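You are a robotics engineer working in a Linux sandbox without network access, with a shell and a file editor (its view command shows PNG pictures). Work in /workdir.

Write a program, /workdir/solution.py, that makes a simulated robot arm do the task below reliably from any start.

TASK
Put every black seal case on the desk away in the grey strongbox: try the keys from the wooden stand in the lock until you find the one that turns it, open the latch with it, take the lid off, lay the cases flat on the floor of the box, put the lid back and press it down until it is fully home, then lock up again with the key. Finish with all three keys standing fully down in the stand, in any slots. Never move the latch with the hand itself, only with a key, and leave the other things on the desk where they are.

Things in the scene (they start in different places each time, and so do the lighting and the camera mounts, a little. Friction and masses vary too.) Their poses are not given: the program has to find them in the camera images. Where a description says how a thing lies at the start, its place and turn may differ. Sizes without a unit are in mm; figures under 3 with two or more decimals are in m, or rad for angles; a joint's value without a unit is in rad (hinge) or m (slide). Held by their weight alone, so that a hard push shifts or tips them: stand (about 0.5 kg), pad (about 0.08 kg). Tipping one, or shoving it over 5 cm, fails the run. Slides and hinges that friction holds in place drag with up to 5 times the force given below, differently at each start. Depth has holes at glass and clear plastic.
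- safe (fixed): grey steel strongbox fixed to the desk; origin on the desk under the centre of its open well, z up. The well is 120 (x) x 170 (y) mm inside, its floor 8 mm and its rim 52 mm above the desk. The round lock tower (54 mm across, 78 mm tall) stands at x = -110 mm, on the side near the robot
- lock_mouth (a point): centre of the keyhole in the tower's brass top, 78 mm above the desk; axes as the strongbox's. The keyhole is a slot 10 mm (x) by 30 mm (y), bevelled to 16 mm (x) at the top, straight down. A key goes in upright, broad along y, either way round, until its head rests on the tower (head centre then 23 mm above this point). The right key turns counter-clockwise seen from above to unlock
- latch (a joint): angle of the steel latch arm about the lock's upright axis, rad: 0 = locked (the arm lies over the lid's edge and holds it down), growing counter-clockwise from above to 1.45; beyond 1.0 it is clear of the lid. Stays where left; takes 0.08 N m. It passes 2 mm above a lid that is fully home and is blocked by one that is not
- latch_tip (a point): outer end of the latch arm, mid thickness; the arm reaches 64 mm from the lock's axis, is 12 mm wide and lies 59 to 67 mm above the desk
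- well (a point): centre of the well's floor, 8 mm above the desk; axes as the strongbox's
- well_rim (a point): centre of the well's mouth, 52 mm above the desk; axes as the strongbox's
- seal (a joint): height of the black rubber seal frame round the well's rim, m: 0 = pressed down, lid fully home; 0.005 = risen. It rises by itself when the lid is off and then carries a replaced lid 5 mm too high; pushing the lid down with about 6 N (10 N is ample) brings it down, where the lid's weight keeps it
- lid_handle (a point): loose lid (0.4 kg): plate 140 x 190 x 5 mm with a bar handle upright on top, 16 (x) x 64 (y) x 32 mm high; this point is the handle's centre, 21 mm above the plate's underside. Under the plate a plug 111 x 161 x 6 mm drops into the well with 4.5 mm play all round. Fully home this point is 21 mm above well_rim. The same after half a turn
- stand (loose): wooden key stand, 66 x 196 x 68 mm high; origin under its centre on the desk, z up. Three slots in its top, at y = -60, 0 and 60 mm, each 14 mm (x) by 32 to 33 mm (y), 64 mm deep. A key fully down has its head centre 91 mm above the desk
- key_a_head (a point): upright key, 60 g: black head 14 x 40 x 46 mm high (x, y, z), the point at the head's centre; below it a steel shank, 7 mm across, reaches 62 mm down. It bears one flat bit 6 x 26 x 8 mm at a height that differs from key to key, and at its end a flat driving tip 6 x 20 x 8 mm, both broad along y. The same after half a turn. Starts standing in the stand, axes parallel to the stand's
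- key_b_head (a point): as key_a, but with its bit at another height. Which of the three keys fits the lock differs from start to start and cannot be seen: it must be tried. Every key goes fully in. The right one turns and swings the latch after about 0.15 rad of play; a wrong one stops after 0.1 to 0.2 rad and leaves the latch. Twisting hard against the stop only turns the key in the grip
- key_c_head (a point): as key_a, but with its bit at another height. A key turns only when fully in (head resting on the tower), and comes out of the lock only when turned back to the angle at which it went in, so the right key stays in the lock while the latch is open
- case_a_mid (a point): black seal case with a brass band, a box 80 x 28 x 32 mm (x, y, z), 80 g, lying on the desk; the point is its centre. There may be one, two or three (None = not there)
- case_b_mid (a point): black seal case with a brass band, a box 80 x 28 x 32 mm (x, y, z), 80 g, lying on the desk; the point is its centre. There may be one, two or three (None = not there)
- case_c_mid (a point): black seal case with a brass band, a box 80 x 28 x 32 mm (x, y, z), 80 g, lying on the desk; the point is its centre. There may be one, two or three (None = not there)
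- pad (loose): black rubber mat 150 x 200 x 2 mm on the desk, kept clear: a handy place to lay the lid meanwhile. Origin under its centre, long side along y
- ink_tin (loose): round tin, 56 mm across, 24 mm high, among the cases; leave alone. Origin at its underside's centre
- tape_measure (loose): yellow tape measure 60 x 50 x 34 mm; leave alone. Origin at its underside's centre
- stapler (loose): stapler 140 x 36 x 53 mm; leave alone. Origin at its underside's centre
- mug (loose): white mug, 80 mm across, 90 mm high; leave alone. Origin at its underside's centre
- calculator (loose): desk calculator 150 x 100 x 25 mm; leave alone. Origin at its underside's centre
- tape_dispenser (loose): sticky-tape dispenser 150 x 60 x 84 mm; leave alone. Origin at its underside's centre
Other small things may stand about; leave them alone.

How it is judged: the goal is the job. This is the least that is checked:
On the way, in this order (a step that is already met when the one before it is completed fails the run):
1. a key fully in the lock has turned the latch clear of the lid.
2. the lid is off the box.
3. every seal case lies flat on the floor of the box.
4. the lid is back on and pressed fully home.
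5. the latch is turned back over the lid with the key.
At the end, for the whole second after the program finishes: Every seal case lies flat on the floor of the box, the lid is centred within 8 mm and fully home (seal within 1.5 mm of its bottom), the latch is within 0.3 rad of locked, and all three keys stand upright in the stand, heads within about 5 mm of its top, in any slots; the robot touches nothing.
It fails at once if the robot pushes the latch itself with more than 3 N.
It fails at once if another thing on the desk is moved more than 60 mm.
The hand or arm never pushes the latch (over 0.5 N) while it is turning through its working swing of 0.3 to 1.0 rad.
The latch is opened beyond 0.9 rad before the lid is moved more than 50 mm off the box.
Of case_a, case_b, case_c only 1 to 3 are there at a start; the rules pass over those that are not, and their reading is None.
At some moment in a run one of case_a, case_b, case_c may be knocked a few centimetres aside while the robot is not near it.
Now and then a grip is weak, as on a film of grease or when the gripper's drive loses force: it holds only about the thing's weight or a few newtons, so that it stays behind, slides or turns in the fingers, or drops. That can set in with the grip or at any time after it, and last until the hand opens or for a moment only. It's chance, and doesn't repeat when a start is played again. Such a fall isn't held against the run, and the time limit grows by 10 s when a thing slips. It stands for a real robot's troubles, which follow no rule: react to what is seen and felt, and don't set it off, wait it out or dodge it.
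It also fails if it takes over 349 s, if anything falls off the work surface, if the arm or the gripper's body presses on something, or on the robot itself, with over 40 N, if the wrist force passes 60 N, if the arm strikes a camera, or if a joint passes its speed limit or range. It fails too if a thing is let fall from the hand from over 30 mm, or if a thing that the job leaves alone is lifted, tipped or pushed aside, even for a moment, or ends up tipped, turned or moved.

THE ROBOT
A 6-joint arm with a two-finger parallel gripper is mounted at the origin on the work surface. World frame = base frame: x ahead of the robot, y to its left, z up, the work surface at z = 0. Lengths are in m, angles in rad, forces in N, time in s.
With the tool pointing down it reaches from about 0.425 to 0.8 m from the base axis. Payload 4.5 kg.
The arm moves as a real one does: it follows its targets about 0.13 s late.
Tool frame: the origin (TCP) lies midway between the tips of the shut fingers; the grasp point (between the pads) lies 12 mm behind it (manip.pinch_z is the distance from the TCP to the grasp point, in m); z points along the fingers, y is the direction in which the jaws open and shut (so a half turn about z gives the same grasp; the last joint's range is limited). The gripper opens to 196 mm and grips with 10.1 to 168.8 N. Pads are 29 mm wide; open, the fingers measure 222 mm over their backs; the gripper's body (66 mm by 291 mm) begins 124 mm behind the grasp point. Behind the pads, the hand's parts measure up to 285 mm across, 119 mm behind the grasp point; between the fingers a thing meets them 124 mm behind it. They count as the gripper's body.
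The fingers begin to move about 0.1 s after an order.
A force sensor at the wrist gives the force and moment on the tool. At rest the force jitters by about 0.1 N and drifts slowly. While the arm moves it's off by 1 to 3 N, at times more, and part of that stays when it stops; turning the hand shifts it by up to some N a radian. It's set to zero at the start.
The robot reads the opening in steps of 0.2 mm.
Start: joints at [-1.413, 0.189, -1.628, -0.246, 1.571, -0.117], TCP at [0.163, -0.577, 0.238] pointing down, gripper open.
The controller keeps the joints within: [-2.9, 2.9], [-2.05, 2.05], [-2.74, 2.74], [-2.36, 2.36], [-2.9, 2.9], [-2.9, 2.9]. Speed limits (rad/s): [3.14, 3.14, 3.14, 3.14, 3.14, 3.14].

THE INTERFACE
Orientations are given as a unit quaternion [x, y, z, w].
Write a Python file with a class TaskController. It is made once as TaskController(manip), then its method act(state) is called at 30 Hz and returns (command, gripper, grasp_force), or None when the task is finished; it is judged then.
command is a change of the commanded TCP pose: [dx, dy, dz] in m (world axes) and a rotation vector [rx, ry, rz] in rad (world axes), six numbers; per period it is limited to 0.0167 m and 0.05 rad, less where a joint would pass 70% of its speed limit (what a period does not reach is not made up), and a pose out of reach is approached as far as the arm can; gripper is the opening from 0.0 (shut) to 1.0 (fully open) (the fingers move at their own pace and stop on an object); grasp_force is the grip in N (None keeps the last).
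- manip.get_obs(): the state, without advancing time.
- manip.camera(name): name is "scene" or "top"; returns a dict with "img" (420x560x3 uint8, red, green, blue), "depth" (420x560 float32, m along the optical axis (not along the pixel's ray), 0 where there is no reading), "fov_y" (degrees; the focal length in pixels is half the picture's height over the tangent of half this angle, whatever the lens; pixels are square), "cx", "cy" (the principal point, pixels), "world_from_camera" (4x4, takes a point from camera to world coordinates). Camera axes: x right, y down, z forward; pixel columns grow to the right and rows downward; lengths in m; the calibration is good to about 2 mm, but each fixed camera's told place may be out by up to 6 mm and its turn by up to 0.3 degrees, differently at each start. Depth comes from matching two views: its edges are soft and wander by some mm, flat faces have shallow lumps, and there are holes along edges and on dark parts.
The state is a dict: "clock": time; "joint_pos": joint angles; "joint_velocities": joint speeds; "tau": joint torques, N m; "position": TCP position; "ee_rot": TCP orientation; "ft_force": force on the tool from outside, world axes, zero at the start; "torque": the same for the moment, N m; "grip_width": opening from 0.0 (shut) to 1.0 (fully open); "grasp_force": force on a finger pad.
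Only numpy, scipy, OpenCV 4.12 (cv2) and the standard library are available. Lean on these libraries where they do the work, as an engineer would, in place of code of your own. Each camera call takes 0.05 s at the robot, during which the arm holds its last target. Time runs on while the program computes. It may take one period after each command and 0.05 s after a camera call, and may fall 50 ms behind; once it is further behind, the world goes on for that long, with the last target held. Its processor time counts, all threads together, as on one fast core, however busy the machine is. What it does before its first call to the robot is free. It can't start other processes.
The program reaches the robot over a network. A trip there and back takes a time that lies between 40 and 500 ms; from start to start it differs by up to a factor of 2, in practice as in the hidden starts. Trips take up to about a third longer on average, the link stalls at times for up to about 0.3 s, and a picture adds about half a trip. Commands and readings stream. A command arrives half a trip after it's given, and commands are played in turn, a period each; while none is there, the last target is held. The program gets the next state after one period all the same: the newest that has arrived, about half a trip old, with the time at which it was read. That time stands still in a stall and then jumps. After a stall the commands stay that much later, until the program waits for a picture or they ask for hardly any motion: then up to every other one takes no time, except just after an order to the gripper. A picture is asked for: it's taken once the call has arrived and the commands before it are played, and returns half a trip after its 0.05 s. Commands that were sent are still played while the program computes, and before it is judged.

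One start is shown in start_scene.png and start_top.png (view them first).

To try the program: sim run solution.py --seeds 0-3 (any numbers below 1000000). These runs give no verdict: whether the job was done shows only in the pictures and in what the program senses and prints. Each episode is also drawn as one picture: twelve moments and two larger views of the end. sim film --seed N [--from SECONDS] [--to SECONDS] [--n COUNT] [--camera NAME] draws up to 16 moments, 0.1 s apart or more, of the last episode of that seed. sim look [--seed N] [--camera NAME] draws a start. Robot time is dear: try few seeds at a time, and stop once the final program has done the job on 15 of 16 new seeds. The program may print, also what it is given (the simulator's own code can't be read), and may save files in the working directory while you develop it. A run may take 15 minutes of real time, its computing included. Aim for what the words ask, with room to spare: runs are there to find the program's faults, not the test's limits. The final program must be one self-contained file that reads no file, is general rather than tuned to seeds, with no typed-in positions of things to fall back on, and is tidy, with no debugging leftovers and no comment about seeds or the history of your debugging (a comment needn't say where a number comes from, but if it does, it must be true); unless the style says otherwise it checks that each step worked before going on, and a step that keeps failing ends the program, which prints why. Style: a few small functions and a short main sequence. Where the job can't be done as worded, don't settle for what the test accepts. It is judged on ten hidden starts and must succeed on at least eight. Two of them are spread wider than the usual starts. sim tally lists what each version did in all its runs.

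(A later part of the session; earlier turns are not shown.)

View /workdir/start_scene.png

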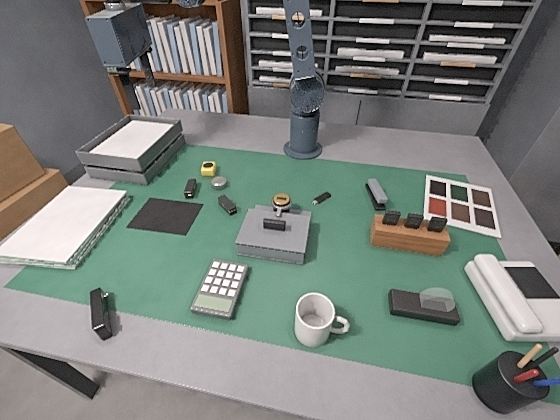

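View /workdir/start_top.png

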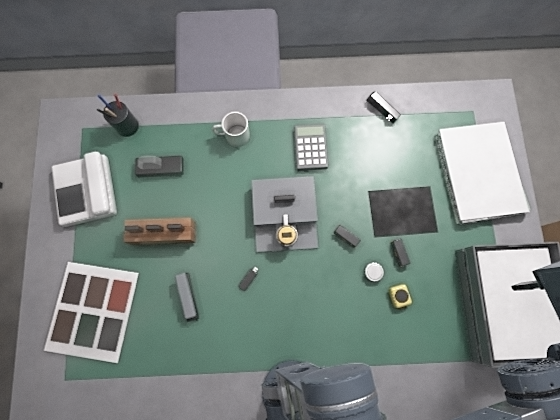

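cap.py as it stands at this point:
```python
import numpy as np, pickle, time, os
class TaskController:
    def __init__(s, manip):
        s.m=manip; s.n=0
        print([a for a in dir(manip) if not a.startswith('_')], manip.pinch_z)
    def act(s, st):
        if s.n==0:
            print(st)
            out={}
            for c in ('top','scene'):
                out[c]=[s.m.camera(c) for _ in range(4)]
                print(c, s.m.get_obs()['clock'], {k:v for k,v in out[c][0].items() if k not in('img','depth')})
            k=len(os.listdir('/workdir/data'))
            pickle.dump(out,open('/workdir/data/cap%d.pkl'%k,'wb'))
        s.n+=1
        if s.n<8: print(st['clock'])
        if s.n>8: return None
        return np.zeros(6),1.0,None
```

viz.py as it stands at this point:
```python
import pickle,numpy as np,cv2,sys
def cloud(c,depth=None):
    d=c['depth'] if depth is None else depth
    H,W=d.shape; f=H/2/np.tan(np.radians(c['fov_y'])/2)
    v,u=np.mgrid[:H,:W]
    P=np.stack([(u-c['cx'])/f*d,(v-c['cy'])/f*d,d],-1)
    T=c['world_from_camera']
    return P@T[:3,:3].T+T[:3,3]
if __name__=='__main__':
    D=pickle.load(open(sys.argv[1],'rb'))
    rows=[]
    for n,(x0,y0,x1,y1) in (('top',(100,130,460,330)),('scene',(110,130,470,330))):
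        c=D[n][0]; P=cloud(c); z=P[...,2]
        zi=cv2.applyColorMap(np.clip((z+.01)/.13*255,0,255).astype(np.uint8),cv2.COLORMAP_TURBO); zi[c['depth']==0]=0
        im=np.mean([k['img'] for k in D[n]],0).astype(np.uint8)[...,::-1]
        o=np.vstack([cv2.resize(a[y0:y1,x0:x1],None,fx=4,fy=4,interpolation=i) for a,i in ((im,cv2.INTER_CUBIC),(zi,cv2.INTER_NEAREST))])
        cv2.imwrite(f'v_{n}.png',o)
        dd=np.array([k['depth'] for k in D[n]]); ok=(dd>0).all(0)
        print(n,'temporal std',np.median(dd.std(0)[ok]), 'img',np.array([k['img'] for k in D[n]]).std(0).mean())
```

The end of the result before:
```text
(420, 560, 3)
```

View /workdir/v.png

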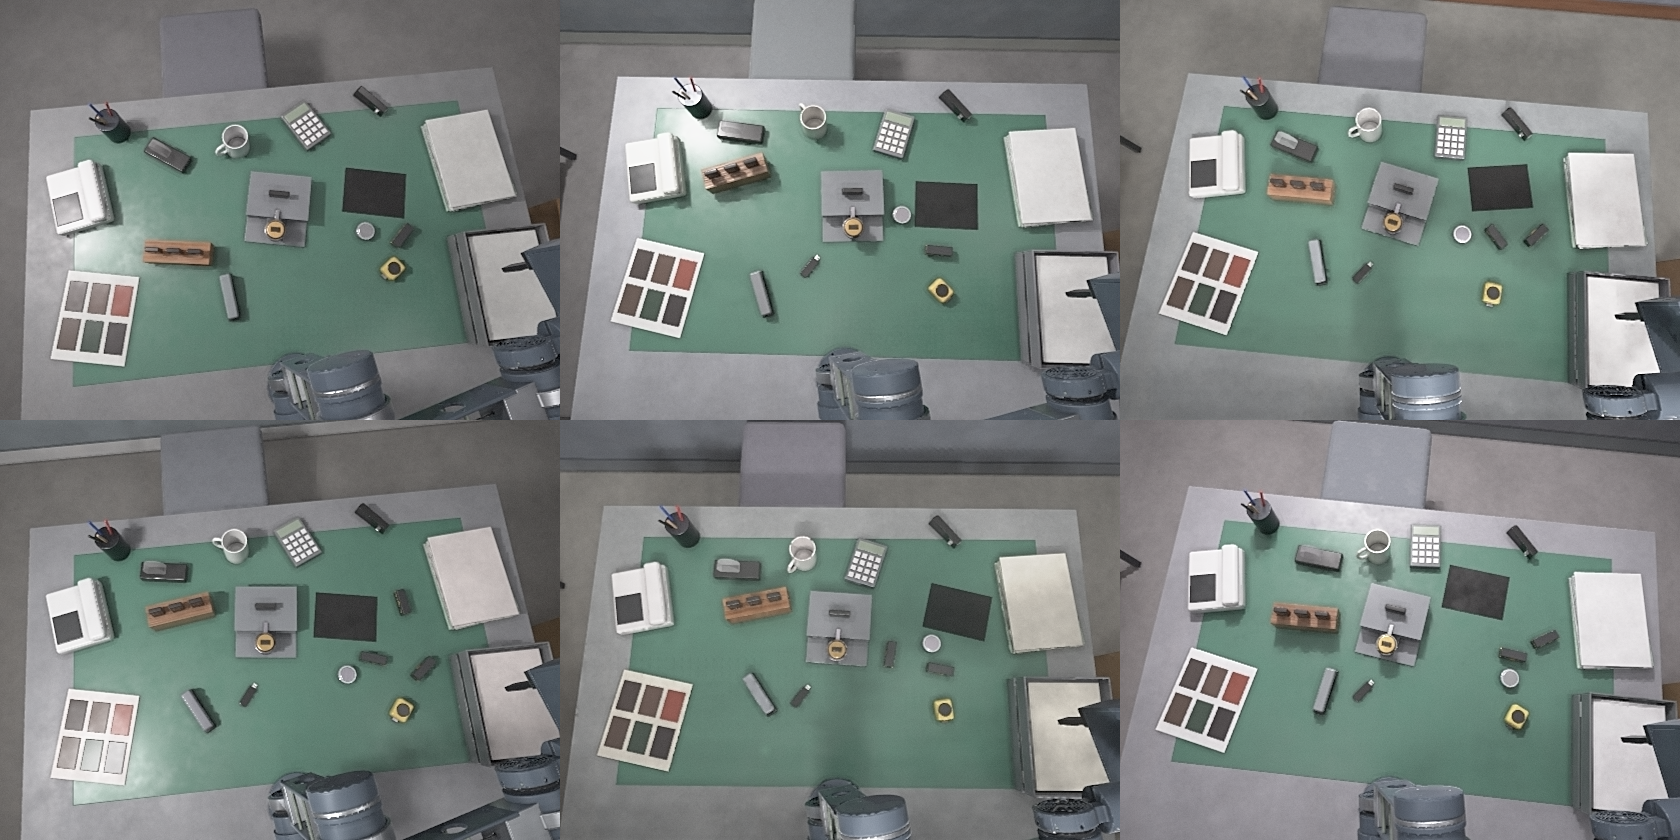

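```bash
cd /workdir; cat > cap.py <<'E'
import numpy as np, pickle
class TaskController:
    def __init__(s, manip): s.m=manip
    def act(s, st):
        out={c:[s.m.camera(c) for _ in range(3)] for c in ('top','scene')}
        k=int(abs(out['top'][0]['world_from_camera'][0,3])*1e6)%100000
        print(k, s.m.get_obs()['clock'])
        pickle.dump(out,open('/workdir/data/cap%d.pkl'%k,'wb'))
E
sim run cap.py --seeds 2-11 | grep -v -e peaks -e drawn -e printed
cat > a.py <<'E'
import glob,pickle,numpy as np,cv2
from viz import cloud
rows=[]
for f in sorted(glob.glob('data/cap*.pkl')):
    D=pickle.load(open(f,'rb')); row=[]
    for n in('top','scene'):
        d=np.array([k['depth'] for k in D[n]]); dm=np.where((d>0).all(0),d.mean(0),0)
        P=cloud(D[n][0],dm); m=(dm>0)&(abs(P[...,2])<.02)&(P[...,0]>.15)&(P[...,0]<.85)&(abs(P[...,1])<.5)
        Q=P[m]; A=np.c_[Q[:,0]-.55,Q[:,1],np.ones(len(Q))]; k=np.ones(len(Q),bool)
        for _ in range(4):
            c=np.linalg.lstsq(A[k],Q[k,2],rcond=None)[0]; r=Q[:,2]-A@c; k=abs(r)<2*r[k].std()+.001
        print(f,n,np.round(c*1000,1),round(r[k].std()*1000,2),D[n][0]['world_from_camera'][:3,3].round(2))
        z=P[...,2]-(P[...,0]-.55)*c[0]-P[...,1]*c[1]-c[2]
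        row.append(cv2.resize(cv2.applyColorMap(np.clip((z+.008)/.016*255,0,255).astype(np.uint8),cv2.COLORMAP_TURBO),None,fx=.7,fy=.7))
    rows.append(np.hstack(row))
cv2.imwrite('v.png',np.hstack([np.vstack(rows[:3]),np.vstack(rows[3:6])]))
E
python3 a.py
```

View /workdir/v.png

```text
seed 2: ran (2.57 s)
    62207 1.2167
seed 3: ran (2.64 s)
    75237 1.2833
seed 4: ran (2.36 s)
    51834 1.0167
seed 5: ran (2.63 s)
    60731 1.275
seed 6: ran (2.55 s)
    87898 1.2
seed 7: ran (2.28 s)
    47574 0.9417
seed 8: ran (2.6 s)
    82731 1.2417
seed 9: ran (2.46 s)
    61144 1.1167
seed 10: ran (2.28 s)
    87585 0.95
seed 11: ran (2.29 s)
    57740 0.9583
10 run
data/cap0.pkl top [-1.2  5.3 -5.7] 1.94 [0.25 0.02 1.22]
data/cap0.pkl scene [ 1.   3.  -5.6] 1.2 [1.07 0.09 0.62]
data/cap1.pkl top [-0.1  1.6  3.9] 1.81 [0.27 0.01 1.2 ]
data/cap1.pkl scene [-3.7  3.3  4.8] 1.22 [1.07 0.11 0.66]
data/cap47574.pkl top [ 3.5 -0.8  0.9] 1.97 [0.25 0.01 1.2 ]
data/cap47574.pkl scene [-2.8  1.2 -1.8] 1.24 [1.07 0.09 0.62]
data/cap51834.pkl top [-2.3  0.3  1.4] 2.01 [0.25 0.01 1.22]
data/cap51834.pkl scene [-2.   1.1  4.4] 1.32 [1.09 0.12 0.65]
data/cap57740.pkl top [-3.  -0.8 -1.7] 2.01 [0.26 0.01 1.23]
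data/cap57740.pkl scene [-1.9 -0.9 -2.1] 1.28 [1.07 0.13 0.65]
data/cap60731.pkl top [-0.1  1.2  5.6] 1.97 [0.26 0.03 1.21]
data/cap60731.pkl scene [-1.9 -1.8  0.1] 1.26 [1.08 0.1  0.65]
data/cap61144.pkl top [ 1.1 -0.4  0.3] 2.01 [0.26 0.02 1.22]
data/cap61144.pkl scene [ 2.2  4.2 -2.8] 1.26 [1.08 0.12 0.64]
data/cap62207.pkl top [ 3.6  0.6 -4.7] 1.99 [0.26 0.04 1.22]
data/cap62207.pkl scene [ 1.1  5.3 -5.9] 1.28 [1.09 0.12 0.65]
data/cap75237.pkl top [ 0.3 -3.2  3.4] 2.01 [0.28 0.02 1.23]
data/cap75237.pkl scene [ 1.9 -2.   0.3] 1.32 [1.09 0.1  0.65]
data/cap82731.pkl top [-0.   0.  -1.8] 2.05 [0.28 0.03 1.22]
data/cap82731.pkl scene [ 3.  -4.  -5.1] 1.27 [1.11 0.11 0.62]
data/cap87585.pkl top [-1.   3.   7.3] 2.05 [0.29 0.01 1.23]
data/cap87585.pkl scene [4.2 1.4 1. ] 1.26 [1.08 0.11 0.65]
data/cap87898.pkl top [ 0.8 -4.2  1.2] 1.99 [0.29 0.01 1.21]
data/cap87898.pkl scene [3.1 0.1 2.9] 1.28 [1.07 0.1  0.65]
```

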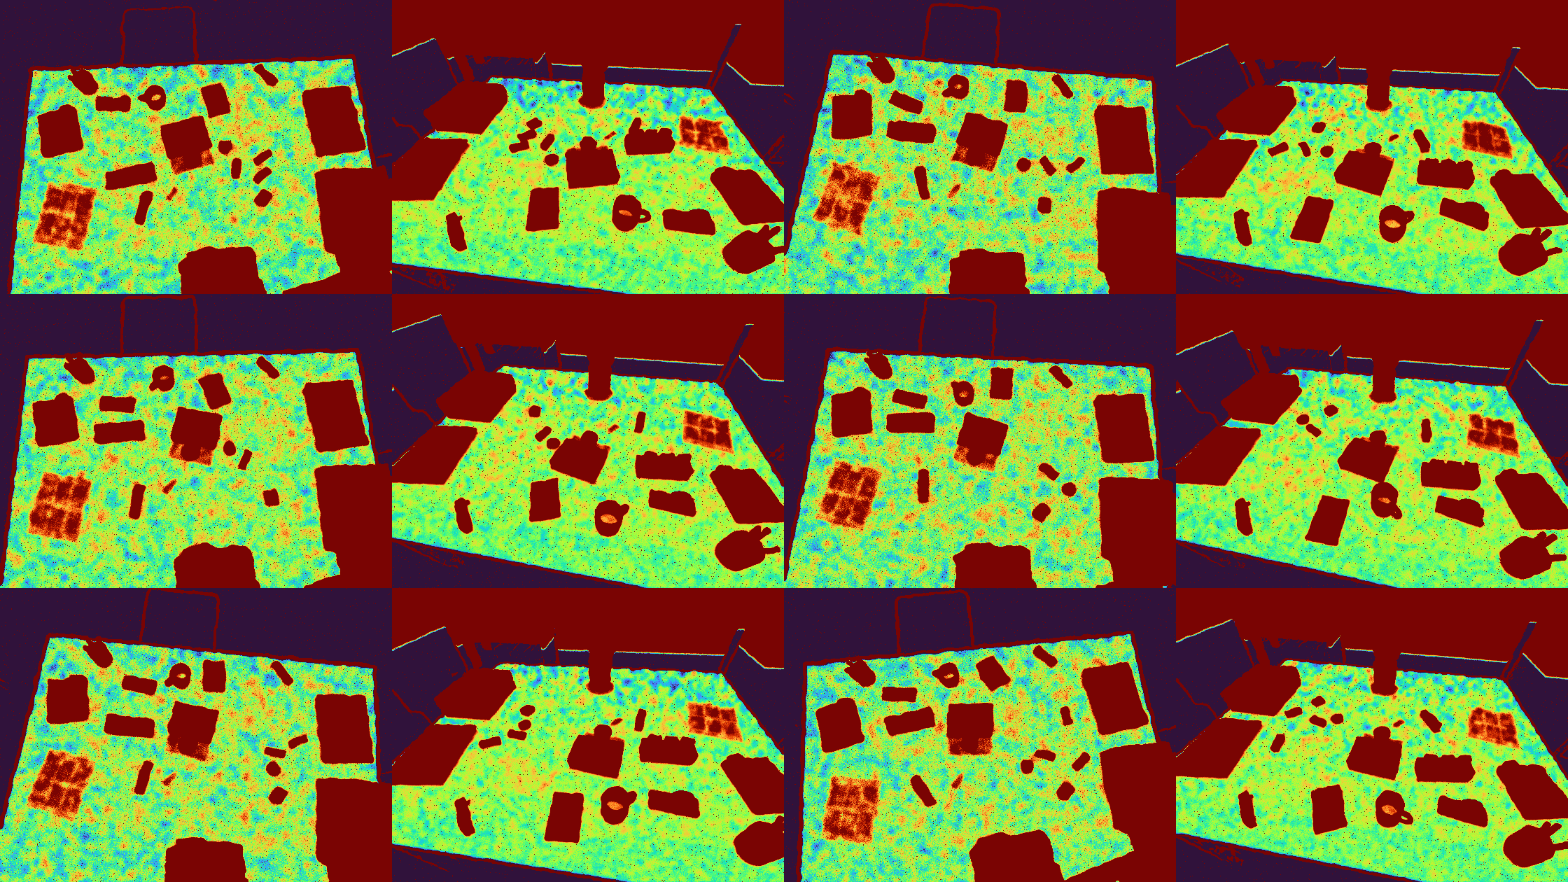

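```bash
cd /workdir; cat > per.py <<'E'
import cv2
import numpy as np
from scipy import ndimage, optimize
from scipy.spatial.transform import Rotation

cv2.setNumThreads(1)
CELL = 0.002
GRID_MIN, GRID_SHAPE = np.array([0.15, -0.62]), (370, 620)


def rot(angle):
    c, s = np.cos(angle), np.sin(angle)
    return np.array([[c, -s], [s, c]])


def at(pose, x=0.0, y=0.0, turn=0.0):
    return np.r_[pose[:2] + rot(pose[2]) @ (x, y), pose[2] + turn]


def box(sx, sy, z0, z1):
    return np.array([(x * sx / 2, y * sy / 2, z) for x in (-1, 1) for y in (-1, 1) for z in (z0, z1)])


def disc(diameter, z):
    a = np.linspace(0, 2 * np.pi, 24, endpoint=False)
    return np.c_[diameter / 2 * np.cos(a), diameter / 2 * np.sin(a), np.full(24, z)]


class View:
    def __init__(self, shots, fix=np.eye(4)):
        self.img = np.mean([s["img"] for s in shots], axis=0, dtype=np.float32)
        depths = np.array([s["depth"] for s in shots])
        depth = depths.sum(0) / np.maximum((depths > 0).sum(0), 1)
        shot = shots[0]
        self.focal = depth.shape[0] / 2 / np.tan(np.radians(shot["fov_y"]) / 2)
        self.centre = np.array([shot["cx"], shot["cy"]])
        self.pose = fix @ shot["world_from_camera"]
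        v, u = np.nonzero(depth)
        rays = np.c_[(np.c_[u, v] - self.centre) / self.focal, np.ones(len(u))]
        self.points = rays * depth[v, u, None] @ self.pose[:3, :3].T + self.pose[:3, 3]
        self.z = np.full(depth.shape, np.nan, np.float32)
        self.z[v, u] = self.points[:, 2]

    def pixels(self, points):
        local = (points - self.pose[:3, 3]) @ self.pose[:3, :3]
        return local[..., :2] / local[..., 2:] * self.focal + self.centre

    def plan(self, z):
        cells = np.moveaxis(np.indices(GRID_SHAPE), 0, -1) * CELL + GRID_MIN
        uv = self.pixels(np.dstack([cells, np.full(GRID_SHAPE, z)])).astype(np.float32)
        return cv2.remap(self.img, uv, None, cv2.INTER_LINEAR), cv2.remap(self.z, uv, None, cv2.INTER_NEAREST)


def levelling(view):
    p = view.points
    p = p[(abs(p[:, 2]) < 0.02) & (abs(p[:, 0] - 0.55) < 0.3) & (abs(p[:, 1]) < 0.5)][::5]
    plane = optimize.least_squares(lambda c: p[:, :2] @ c[:2] + c[2] - p[:, 2], np.zeros(3), loss="cauchy", f_scale=0.002).x
    fix = np.eye(4)
    fix[:3, :3] = Rotation.from_rotvec([-plane[1], plane[0], 0]).as_matrix()
    eye = view.pose[:3, 3]
    fix[:3, 3] = eye - fix[:3, :3] @ eye - (0, 0, eye[:2] @ plane[:2] + plane[2])
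    return fix


def match(mask, size, count=1, least=0.5):
    mask, found = mask.astype(np.float32), []
    half = int(np.hypot(*size) / 2 / CELL) + 5
    cells = np.moveaxis(np.mgrid[-half:half + 1, -half:half + 1], 0, -1) * CELL
    yaws = np.radians(np.arange(-90, 90, 6))
    scores = []
    for yaw in yaws:
        out = (abs(cells @ rot(yaw)) - np.array(size) / 2).max(-1)
        inside, ring = out <= 0, (out > 0.002) & (out < 0.008)
        scores.append(cv2.filter2D(mask, -1, inside / inside.sum() - ring / ring.sum()))
    scores = np.array(scores)
    while len(found) < count and scores.max() > least:
        k, i, j = np.unravel_index(scores.argmax(), scores.shape)
        found.append(np.r_[GRID_MIN + CELL * np.array([i, j]), yaws[k], scores.max()])
        grid = np.moveaxis(np.indices(GRID_SHAPE), 0, -1) * CELL + GRID_MIN
        scores[:, (abs((grid - found[-1][:2]) @ rot(yaws[k])) < np.array(size) / 2 + min(size) / 4).all(-1)] = 0
    return found


def placed(shape, pose):
    return np.c_[shape[:, :2] @ rot(pose[2]).T + pose[:2], shape[:, 2]]


def fit_outline(view, shape, pose, tone, reach=(3, 1.5, 1.5), dbg=None):
    """tone: image in which the thing is brighter than what surrounds it"""
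    for r in reach:
        hull = cv2.convexHull(view.pixels(placed(shape, pose)).astype(np.float32), returnPoints=False)[:, 0]
        samples = []
        for a, b in zip(shape[hull], shape[np.roll(hull, -1)]):
            ends = view.pixels(placed(np.array([a, b]), pose))
            along = ends[1] - ends[0]
            n = max(int(np.linalg.norm(along)), 1)
            normal = np.array([along[1], -along[0]]) / np.linalg.norm(along)
            samples += [np.r_[a + (b - a) * (k + 0.5) / n, normal] for k in range(n)]
        points, normals = np.hsplit(np.array(samples), [3])
        steps = np.arange(-r, r + 0.01, 0.125)
        uv = view.pixels(placed(points, pose))
        line = uv[:, None] + steps[:, None] * normals[:, None]
        read = lambda d: ndimage.map_coordinates(tone, (line + d * normals[:, None]).T[::-1], order=1).T
        drop = ndimage.gaussian_filter1d(read(-0.6) - read(0.6), 3, axis=1, mode="nearest")
        edge = uv + steps[drop.argmax(1), None] * normals
        weight = np.clip(drop.max(1) / np.median(drop.max(1)), 0, 1)
        start = pose
        miss = lambda p: np.r_[weight * ((view.pixels(placed(points, p)) - edge) * normals).sum(1), p[2] - start[2]]
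        pose = optimize.least_squares(miss, pose, loss="cauchy", f_scale=0.4, x_scale=(0.001, 0.001, 0.02)).x
    if dbg is not None: dbg.append((edge, view.pixels(placed(points, pose)), np.median(miss(pose)), np.median(abs(miss(pose)))))
    return pose
E
cat > a.py <<'E'
import glob,pickle,time
from per import *
np.set_printoptions(precision=1,suppress=True,linewidth=200)
tiles=[]
def mm(p): return np.r_[p[:2]*1000,np.degrees(p[2])]
for f in sorted(glob.glob('data/cap*.pkl')):
    D=pickle.load(open(f,'rb')); V={}
    t=time.process_time()
    for n in D: V[n]=View(D[n],levelling(View(D[n])))
    v=V['top']
    c,z=v.plan(.057); lid=match(abs(z-.06)<.03,(.19,.14))[0]
    c,z=v.plan(.068); st=match((z>.05)&(z<.12)&(c[...,0]>c[...,1]*1.1)|(z>.08)&(z<.12)&(c.max(-1)<110),(.196,.066))[0]
    c,z=v.plan(.032); cs=match((z>.016)&(z<.042)&(c.max(-1)<120)&(c[...,1]<1.15*c[...,0]),(.08,.028),5,.35)
    c,z=v.plan(.002); pad=match(~(z>.012)&(c.max(-1)<130)&(c[...,1]<1.15*c[...,0]),(.2,.15))[0]
    print(f,time.process_time()-t,'scores',[round(k[3],2) for k in [lid,st,pad]+cs])
    lid[2]=lid[2]%np.pi-np.pi/2; st[2]=st[2]%np.pi-np.pi/2
    R={}; row=[]
    for n,v in V.items():
        r,g,b=np.moveaxis(v.img,-1,0); s=r+g+b+30; dbg=[]
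        L=fit_outline(v,box(.14,.19,.052,.057) if n=='top' else box(.14,.19,.052,.057),lid[:3],(r+b-2*g)/s,dbg=dbg)
        T=fit_outline(v,disc(.05,.078),at(L,-.11),(r-b)/s,(4,2,1.5),dbg=dbg)
        S=fit_outline(v,box(.066,.196,0,.068),st[:3],(r-g)/s,(4,2,1.5),dbg=dbg)
        C=[fit_outline(v,box(.08,.028,0,.032),k[:3],-np.log(g+20),dbg=dbg) for k in cs]
        R[n]=np.array([mm(k) for k in [T,L,S]+C])
        print(n,'tower in lid',rot(-L[2])@(T-L)[:2]*1000,' res',np.array([d[2:] for d in dbg]).ravel()*10)
        im=cv2.resize(v.img[...,::-1].astype(np.uint8),None,fx=4,fy=4,interpolation=cv2.INTER_CUBIC)
        for e,m,*_ in dbg:
            for p in e: cv2.circle(im,tuple(((p+.5)*4).astype(int)),1,(0,0,255),-1)
            for p in m: cv2.circle(im,tuple(((p+.5)*4).astype(int)),0,(0,255,255),-1)
        row.append(im[540:1200,420:1820])
    print(' top',R['top'].ravel());d=R['scene']-R['top']; print(' diff',*d)
    cv2.imwrite(f.replace('.pkl','.png'),np.vstack(row))
E
python3 a.py
```

View /workdir/data/cap60731.png

```text
data/cap0.pkl 2.735607408 scores [np.float64(0.81), np.float64(0.89), np.float64(0.87), np.float64(0.94), np.float64(0.89), np.float64(0.88), np.float64(0.69), np.float64(0.51)]
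top tower in lid [-111.    -5.2]  res [-1.2  1.3 -2.7  4.4 -1.1  2.4 -1.2  2.3 -1.1  1.3 -2.2  3.   1.5  2.2  0.7  2.7]
scene tower in lid [-93.8  -1.9]  res [-1.2  1.4 -0.1  3.9  2.5  2.6  4.3  4.3  2.6  2.9  1.2  2.6  1.5  2.9 -0.   1.2]
 top [ 458.4   19.5   14.   565.4   49.8   13.1  398.2  291.9   10.6  418.3 -171.7  -13.2  381.8 -280.4  -52.6  461.2 -291.7  -60.5  845.7 -357.5   40.3  756.7  339.7  -92.2]
 diff [13.8  1.9 30. ] [-2.  -6.1 -0.5] [-3.1 -7.1 -0.4] [-1.7 -3.8  2.9] [-3.5 -8.  -7.5] [-2.4 -7.2  2.1] [-2.8 -5.9  0.4] [ 1.  -1.5 -0.4]
data/cap1.pkl 2.5741765779999994 scores [np.float64(0.81), np.float64(0.92), np.float64(0.88), np.float64(0.85), np.float64(0.58), np.float64(0.54), np.float64(0.53), np.float64(0.52)]
top tower in lid [-108.8   -4.2]  res [-1.2  1.3 -2.6  5.8 -0.1  1.3 -1.1  3.5  1.   1.1  0.1  1.5  1.8  4.   0.2  2. ]
scene tower in lid [-101.5    7. ]  res [-1.1  1.3 -5.3  5.9  0.6  4.6  3.8  3.8  2.1  3.1  0.   1.4  0.2  1.2  1.1  2. ]
 top [ 468.5   12.1  -12.4  575.2   -9.8  -13.8  566.4  324.9    5.1  434.7 -217.9  -25.6  848.1 -361.1   39.7  711.8  309.7   84.2  684.6  379.4   72.8  684.9  299.5  -92.2]
 diff [2.4 8.2 2.8] [-7.5 -1.3 -0.2] [-8.5 -1.7  0.4] [-8.7  1.3  5.4] [-7.4 -4.1  0.8] [-4.9  1.1  1. ] [ 3.1 -1.2 11.7] [-3.2 15.2 -3.3]
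data/cap47574.pkl 2.327159475 scores [np.float64(0.87), np.float64(0.94), np.float64(0.89), np.float64(0.9), np.float64(0.88), np.float64(0.63), np.float64(0.58), np.float64(0.56)]
top tower in lid [-113.6   -3.2]  res [-1.4  1.9 -3.7  5.2  4.8  4.9  1.1  1.3 -0.1  3.3  1.3  1.6 -1.3  2.5  1.3  2.4]
scene tower in lid [-109.7   -5. ]  res [-2.5  2.7  0.4  3.3  1.2  1.3  3.9  3.9  4.3  4.3  1.3  3.5  1.   7.2  1.2  2.2]
 top [ 452.3   52.9   -8.3  565.3   40.8   -7.7  518.8  317.8    1.1  474.3 -331.9   83.1  534.6 -430.3  -59.3  841.9 -358.4   39.5  713.9  341.7   84.   868.5 -336.2   41.2]
 diff [ 4.3  2.3 15.2] [ 0.6  4.  -0.3] [ 1.3 -1.1 -0.4] [ 0.9 -0.6 -5.8] [-1.1 -0.6 -1.2] [-3.  -4.6  1. ] [  1.3   2.3 -14.9] [ 2.9  1.1 -0.7]
data/cap51834.pkl 2.6124807860000008 scores [np.float64(0.85), np.float64(0.92), np.float64(0.86), np.float64(0.89), np.float64(0.83), np.float64(0.71), np.float64(0.6), np.float64(0.55)]
top tower in lid [-115.3   -2.3]  res [-0.7  1.2 -1.9  3.1 -1.   2.2  0.2  1.4  4.8  5.   1.4  2.5 -0.   1.1  0.4  1.2]
scene tower in lid [-96.3   4.5]  res [-0.1  1.2  0.1  3.5  1.2  2.9  1.9  2.   3.7  4.1  2.4  3.1  1.1  5.   0.   0.7]
 top [ 467.4   31.4  -11.   580.6    9.4  -12.2  561.4  328.3   -0.4  466.7 -291.2   41.   483.1 -416.7  -43.9  842.3 -359.1   38.9  684.9  351.    73.4  711.9  343.1   72.1]
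 diff [20.3  4.2 25.6] [0.3 1.8 0.1] [-5.2  1.   0.7] [ 2.  -2.1 -2.3] [ 3.9 -2.   5.9] [ 1.6 -2.5  5. ] [ 2.4  3.2 -8.1] [-0.9  3.   1. ]
data/cap57740.pkl 2.932479741 scores [np.float64(0.86), np.float64(0.89), np.float64(0.88), np.float64(0.92), np.float64(0.69), np.float64(0.6), np.float64(0.58), np.float64(0.58)]
top tower in lid [-113.4   -4.2]  res [-1.2  1.3 -2.8  3.9 -1.1  2.5 -0.7  2.4  1.1  1.2  4.8  4.9 -0.1  1.2  0.   1.6]
scene tower in lid [-100.2   -1.9]  res [-1.   1.8  0.8  3.2  1.3  3.   3.1  3.7  1.5  2.8  1.8  3.4  1.2  2.2  0.1  1. ]
 top [ 437.    32.8  -10.8  548.4   10.9  -13.3  580.9  336.7    4.7  399.7 -291.2   57.   844.7 -357.7   39.3  688.3  397.4   70.3  681.8  332.4   76.6  709.5  324.4   78.1]
 diff [13.4  3.3 80.1] [-0.1  3.5 -0.4] [-3.3 -6.1  0.3] [-1.1 -8.1 -2.4] [-3.  -6.4  1.1] [12.5 -5.9  7.5] [ 6.2 -3.1  0.9] [0.9 0.4 0.2]
data/cap60731.pkl 3.0337958579999977 scores [np.float64(0.87), np.float64(0.92), np.float64(0.86), np.float64(0.93), np.float64(0.87), np.float64(0.84), np.float64(0.65), np.float64(0.57)]
top tower in lid [-110.2   -5.5]  res [-0.   1.1 -0.3  3.2  3.4  3.4 -1.3  2.5  1.2  2.3  1.1  3.5  1.2  1.4  2.3  2.3]
scene tower in lid [-99.8   3.9]  res [-1.2  1.3 -3.8  5.4  1.1  4.2  2.4  2.4  2.6  3.2  3.5  3.5 -1.1  1.2  1.2  3.6]
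 top [ 465.3   39.8   -6.1  575.5   33.1   -6.3  598.9  295.5    8.   344.7 -425.6  -51.1  558.2 -398.3    7.7  392.5 -278.3   72.8  236.4 -518.8    0.1  840.3 -359.9   39.7]
 diff [13.6 10.3  0.7] [2.3 2.6 0.3] [ 0.9  3.7 -0.7] [ 3.3 -6.2  0.9] [ 4.6 -4.7  1.8] [ 2.9 -3.9 -7.1] [ -7.2 -11.8  -1.2] [ 5.5 -1.9  1.1]
data/cap61144.pkl 3.0966342990000015 scores [np.float64(0.86), np.float64(0.92), np.float64(0.89), np.float64(0.88), np.float64(0.6), np.float64(0.57), np.float64(0.53), np.float64(0.53)]
top tower in lid [-111.6   -5.2]  res [-1.3  1.3 -1.4  3.2  2.7  2.7  1.9  3.5  1.4  2.5 -0.3  3.2  2.4  4.  -0.   1.2]
scene tower in lid [-98.   -1.1]  res [-1.6  1.7 -3.3  8.   2.9  5.   5.   5.   1.3  2.2 -0.2  0.5  1.5  2.   3.1  4. ]
 top [ 475.9  -24.9    8.1  585.7   -4.4    7.9  467.5  403.9   17.3  418.3 -193.9   19.2  851.6 -357.6   40.   710.4  288.6   57.6  713.6  363.7   53.2  693.5  299.9   53.4]
 diff [-0.8  3.2 -1.9] [-13.6  -3.1  -0.2] [-15.6  -2.7   1.9] [-15.6  -0.5  -0.5] [-5.1  2.6  0.9] [-15.   -0.9  -3. ] [ 0.1 -6.7  2.5] [-18.    1.2   1.9]
data/cap62207.pkl 2.518215883 scores [np.float64(0.83), np.float64(0.9), np.float64(0.88), np.float64(0.91), np.float64(0.69), np.float64(0.6), np.float64(0.54), np.float64(0.49)]
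top tower in lid [-112.5   -4. ]  res [-1.1  1.2 -1.2  3.8  0.   2.4  0.8  1.6  0.3  1.8 -0.8  2.5 -0.1  1.1  0.7  1.2]
scene tower in lid [-94.2   4.7]  res [-1.2  1.3 -0.6  3.5  1.3  3.2  2.9  2.9  0.7  4.4  0.1  0.9  1.2  2.5  1.2  1.5]
 top [ 449.7   10.9    2.2  560.7   -7.8  -11.6  417.3  316.4   -8.3  397.2 -381.3  -45.2  852.5 -363.7   40.9  736.4  304.4   55.5  713.4  322.    56.3  749.8  375.3   56.1]
 diff [  9.5   6.8 -71.9] [-10.4   1.4  -0.4] [-13.1  -2.1   0.1] [-5.6  2.3 -1.5] [-9.1 -3.4 11.2] [-10.    0.3  -0.3] [-6.  -4.8 -1.8] [-4.  -2.8 -0.1]
data/cap75237.pkl 2.8662529170000006 scores [np.float64(0.8), np.float64(0.81), np.float64(0.87), np.float64(0.87), np.float64(0.71), np.float64(0.55), np.float64(0.48), np.float64(0.45)]
top tower in lid [-111.4   -4.6]  res [-1.2  1.3 -2.1  2.9  2.7  3.1 -0.8  1.4  1.1  1.2  0.   1.3  4.   4.   1.4  1.4]
scene tower in lid [-92.3   2.5]  res [-1.2  1.3  0.1  3.6  2.8  3.3  5.5  5.5  3.2  3.7  1.3  2.2 -2.9  2.9 -2.2  2.3]
 top [ 437.9  -20.1    1.5  549.   -10.8    2.4  609.   354.7   18.   379.1 -280.4   86.2  846.3 -358.6   39.7  872.3 -336.8   41.5  166.3 -523.7    3.9  212.7 -521.8    0.4]
 diff [17.4  9.8 28.1] [-1.4  1.9  0. ] [-2.5  0.7  0.5] [ 3.2  2.2 -9. ] [-3.2  1.6  0.9] [ 2.   7.  -1.2] [-27.4   0.5  -5.1] [-2.5 -2.4 -3. ]
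data/cap82731.pkl 2.749236939000003 scores [np.float64(0.8), np.float64(0.94), np.float64(0.88), np.float64(0.92), np.float64(0.92), np.float64(0.9), np.float64(0.6), np.float64(0.59)]
top tower in lid [-109.1    2.8]  res [-1.3  1.3 -2.2  4.5 -1.1  1.3  1.5  1.9  0.1  2.9  0.9  4.8  1.2  1.3  0.   1.3]
scene tower in lid [-97.2  -0.2]  res [-1.4  1.6  0.1  4.1  0.4  2.6  0.   1.3  0.6  1.   2.4  2.5  1.5  3.1  2.6  2.8]
 top [ 453.5   34.5    7.   561.9   47.1    8.1  570.9  306.8  -22.5  577.2 -247.9   55.1  413.4 -384.5   26.4  442.1 -193.8   74.1  849.  -364.3   39.8  705.2  317.9   71.6]
 diff [  7.6   1.4 -33.2] [-4.7  3.1  0.2] [-6.5  3.5  0.5] [-4.4  1.2 -1.9] [-4.5  2.6  0.1] [-5.9  2.7 -1. ] [-5.1  2.8  0.7] [ 2.1  4.2 -1. ]
data/cap87585.pkl 3.143692545999997 scores [np.float64(0.87), np.float64(0.88), np.float64(0.86), np.float64(0.92), np.float64(0.88), np.float64(0.81), np.float64(0.63), np.float64(0.6)]
top tower in lid [-107.5   -4.1]  res [-1.   1.1 -1.9  4.3 -1.2  2.4 -0.   2.8 -1.4  2.4 -2.5  2.7  1.2  2.2 -0.3  1.5]
scene tower in lid [-112.1   -2.2]  res [-1.2  1.3  0.2  1.2  2.2  2.4  2.8  2.8  1.2  1.9  3.4  3.5 -2.2  3.5  1.8  3.6]
 top [ 476.1   -3.1   -8.5  582.7  -18.   -10.2  531.6  278.    -8.2  309.3 -333.    48.9  436.  -311.5   17.2  466.1 -209.6  -55.4  338.9 -521.3    1.6  668.5  355.6   68.1]
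 diff [-5.1 11.5 -0.7] [-0.9  8.8 -0. ] [-3.7  8.5  0. ] [ 5.5  7.2 -4.2] [-0.9  5.   1. ] [ 2.6  5.5 -5.6] [ -0.1  -2.9 -10.1] [-7.1 -5.6  0.9]
data/cap87898.pkl 3.027743364999999 scores [np.float64(0.83), np.float64(0.91), np.float64(0.85), np.float64(0.9), np.float64(0.86), np.float64(0.69), np.float64(0.6), np.float64(0.58)]
top tower in lid [-108.4   -2.7]  res [-1.3  1.3 -3.5  6.  -2.5  2.5 -0.1  2.3 -0.3  2.5  1.2  2.4  0.   1.2  1.3  2.7]
scene tower in lid [-94.4   1.5]  res [-0.6  1.2  0.1  3.   2.4  4.5  4.6  4.6  3.7  3.7  1.2  2.5 -0.   3.   0.1  2.6]
 top [ 456.6    4.9   -5.2  564.9    1.1   -3.5  596.9  256.1   12.1  406.1 -308.7   79.2  449.7 -156.1  -10.   845.  -354.5   39.5  702.   299.6  -92.   697.6  364.3   75.9]
 diff [ 16.7   0.3 102.8] [ 2.5 -2.9  0.1] [ 1.3 -4.1  0.8] [ 3.8 -3.4 -4.7] [ 4.4 -2.5  4.4] [ 1.  -3.   1.3] [ 0.5 -4.6  1.5] [ 0.4 -1.1 13.6]
```

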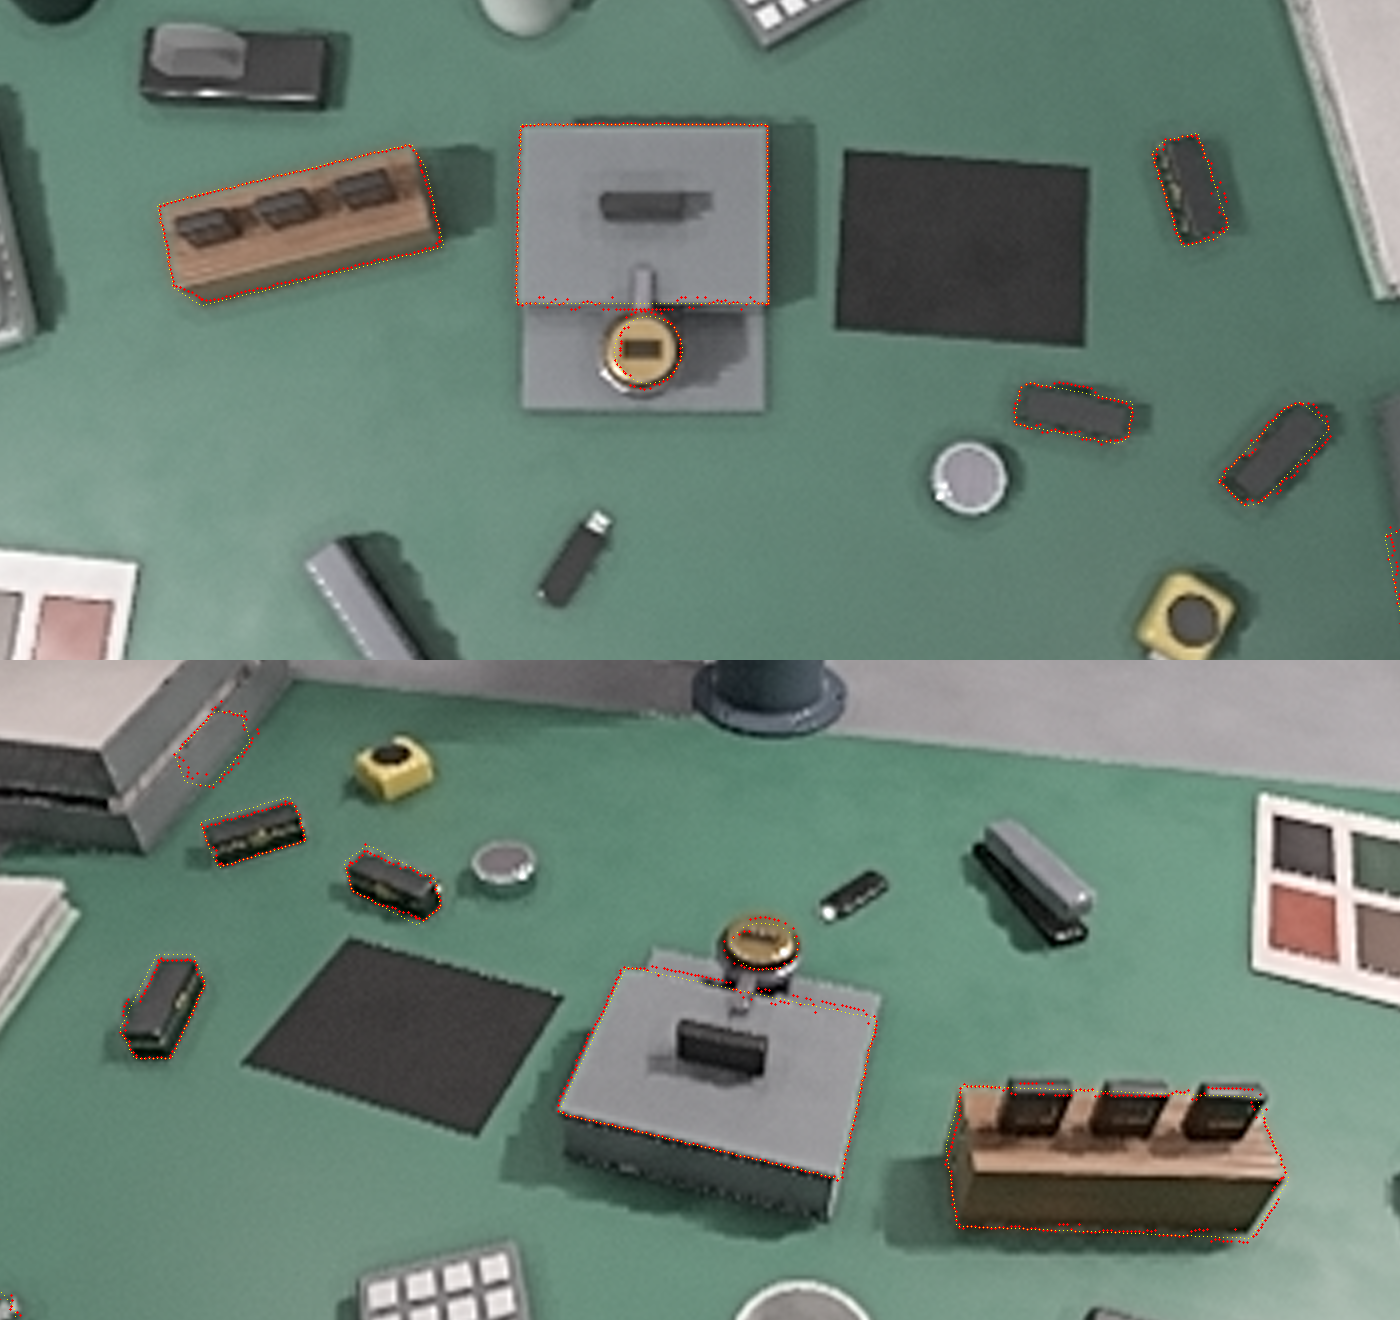

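```bash
cd /workdir; cp per.py e1.py; cat >> e1.py <<'E'

import pickle
class TaskController:
    def __init__(s,m): s.m=m; s.g=None; s.log=[]; s.pics=[]; s.tag=''
    def act(s,st):
        s.st=st
        if s.g is None:
            s.p=st['position'].copy(); R=Rotation.from_quat(st['ee_rot']).as_matrix(); s.yaw=np.arctan2(R[1,0],R[0,0]); s.w=.196; s.f=10.1; s.g=s.main()
        try: c=next(s.g)
        except StopIteration:
            pickle.dump((s.log,s.pics),open('/workdir/e1.pkl','wb')); return None
        s.log.append(dict(st,cmd=s.p.copy(),cyaw=s.yaw,w=s.w,tag=s.tag))
        return c,s.w/.196,s.f
    def wait(s,t):
        for _ in range(int(t*30)): yield np.zeros(6)
    def move(s,xy,z,yaw,v=.3):
        a=np.r_[np.hypot(*s.p[:2]),np.arctan2(s.p[1],s.p[0]),s.p[2],s.yaw]; b=np.r_[np.hypot(*xy),np.arctan2(xy[1],xy[0]),z,yaw]
        d=b-a; T=max(1.5*np.linalg.norm(d[:3]*[1,a[0],1])/v,1.5*abs(d[3])/1.2,.4); n=int(T*30)
        for k in range(1,n+1):
            u=k/n; q=a+d*u*u*(3-2*u); p=np.array([q[0]*np.cos(q[1]),q[0]*np.sin(q[1]),q[2]])
            c=np.r_[p-s.p,0,0,q[3]-s.yaw]; s.p=p; s.yaw=q[3]; yield c
    def rep(s,t):
        st=s.st; print(t,round(st['clock'],2),'err',((st['position']-s.p)*1000).round(2),'F',st['ft_force'].round(2),'M',st['torque'].round(3),'w',round(st['grip_width']*196,2),'gf',round(st['grasp_force'],1),'q',st['joint_pos'].round(2))
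    def snap(s): s.pics.append({n:s.m.camera(n) for n in('top','scene')})
    def main(s):
        sh=[s.m.camera('top') for _ in range(3)]; v=View(sh,levelling(View(sh)))
        c,z=v.plan(.057); lid=match(abs(z-.06)<.03,(.19,.14))[0]; lid[2]=lid[2]%np.pi-np.pi/2
        r,g,b=np.moveaxis(v.img,-1,0)
        L=fit_outline(v,box(.14,.19,.052,.057),lid[:3],(r+b-2*g)/(r+g+b+30))
        T=fit_outline(v,box(.016,.03,.078,.078),at(L,-.11),-r,(1.5,1)); T[2]=L[2]
        print(L,T,at(L,-.11))
        s.w=.09
        yield from s.move(T[:2],.2,T[2]); yield from s.wait(1); s.rep('above')
        for ang in (0,-.9,.9,0):
            yield from s.move(T[:2],.10,T[2]+ang); yield from s.move(T[:2],.0715,T[2]+ang,.05); yield from s.wait(.8); s.rep('down')
            s.tag='pinch%.1f'%ang; s.w=0.04; yield from s.wait(1.5); s.rep('pinch'); s.tag=''
            if ang==0: s.snap()
            d=rot(T[2]+ang)@[0,1]; e=(s.st['grip_width']*.196-.054)/2*-np.sign(s.st['ft_force'][:2]@d)
            s.w=.09; yield from s.wait(.6)
            print('e',e)
        # stiffness: press shut fingers on the tower top
        yield from s.move(T[:2],.10,T[2]); s.w=.03; yield from s.wait(1)
        yield from s.move(T[:2],.082,T[2],.05); yield from s.wait(.6); s.rep('pre'); f0=s.st['ft_force'][2]
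        s.tag='press'
        while s.st['ft_force'][2]-f0<8 and s.p[2]>.07:
            s.p=s.p-[0,0,.0001]; yield np.array([0,0,-.0001,0,0,0])
        yield from s.wait(1); s.rep('pressed'); s.tag=''
        yield from s.move(T[:2],.2,T[2]-1.57); yield from s.wait(.6); s.rep('up'); s.snap()
E
sim run e1.py --seeds 0
```

```text
seed 0: ran (35.73 s, 0.29 s of it while the program computed)
  peaks (forces smoothed over 0.04 s; joint_speed as a share of its limit): {'wrist_N': 52.18, 'joint_speed': 0.39}
  printed:
    [ 0.57534084 -0.00988843 -0.24156214] [ 0.4680831   0.0169853  -0.24156214] [ 0.46853464  0.01642574 -0.24156214]
    above 5.78 err [ 0.06 -0.12  0.13] F [-2.3  -0.86 -0.07] M [-0.015  0.096  0.016] w 89.99 gf 0.0 q [-0.11 -0.13 -2.09 -0.39  1.57  0.13]
    down 7.92 err [ 0.04 -0.08  0.09] F [-2.24 -0.57  0.09] M [-0.004  0.091  0.013] w 89.99 gf 0.0 q [-0.11  0.13 -2.35 -0.91  1.57  0.13]
    pinch 9.42 err [0.14 0.51 0.15] F [ 1.87  2.78 -3.02] M [ 1.059 -1.076  0.039] w 45.89 gf 10.1 q [-0.11  0.13 -2.35 -0.91  1.57  0.13]
    e 0.004057027989821885
    down 13.09 err [ 0.06 -0.11  0.13] F [-0.35  0.24  0.17] M [0.035 0.028 0.005] w 89.99 gf 0.0 q [-0.11  0.13 -2.35 -0.91  1.57  1.03]
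    pinch 14.59 err [-1.41 -1.14 -0.84] F [-21.53  -1.65  21.07] M [-0.858  6.663 -0.287] w 64.45 gf 10.8 q [-0.11  0.13 -2.35 -0.91  1.57  1.03]
    e 0.005227287531806613
    down 19.06 err [ 0.05 -0.1   0.13] F [-2.87 -2.86  0.33] M [-0.08   0.118  0.035] w 89.99 gf 0.0 q [-0.11  0.13 -2.35 -0.91  1.57 -0.77]
    pinch 20.56 err [-1.26  2.56 -0.94] F [-25.57   4.84  23.2 ] M [2.645 7.067 0.489] w 63.92 gf 12.1 q [-0.11  0.13 -2.36 -0.91  1.58 -0.77]
    e -0.004959470737913484
    down 23.89 err [ 0.08 -0.14  0.14] F [-2.29 -0.57  0.11] M [-0.01   0.096  0.018] w 89.99 gf 0.0 q [-0.11  0.13 -2.35 -0.91  1.57  0.13]
    pinch 25.39 err [0.17 0.5  0.14] F [-1.82  2.26  0.23] M [ 0.748 -0.04   0.128] w 45.89 gf 10.1 q [-0.11  0.13 -2.35 -0.91  1.57  0.13]
    e 0.004057027989821885
    pre 28.86 err [ 0.11 -0.12  0.2 ] F [-2.09 -0.54  0.2 ] M [-0.011  0.085  0.011] w 30.0 gf 0.0 q [-0.11  0.1  -2.34 -0.87  1.57  0.13]
    pressed 31.52 err [ 0.2  -0.12  1.17] F [-33.22   1.39  40.08] M [1.325 8.857 0.545] w 30.0 gf 19.9 q [-0.11  0.11 -2.35 -0.89  1.57  0.13]
    up 34.06 err [-0.04 -0.09 -0.08] F [ 1.25 -0.4   0.04] M [-0.002 -0.016  0.001] w 30.0 gf 0.0 q [-0.11 -0.13 -2.09 -0.39  1.57  1.7 ]
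seed 0 drawn, picture: /workdir/pics/film_13_0.png
1 run
```

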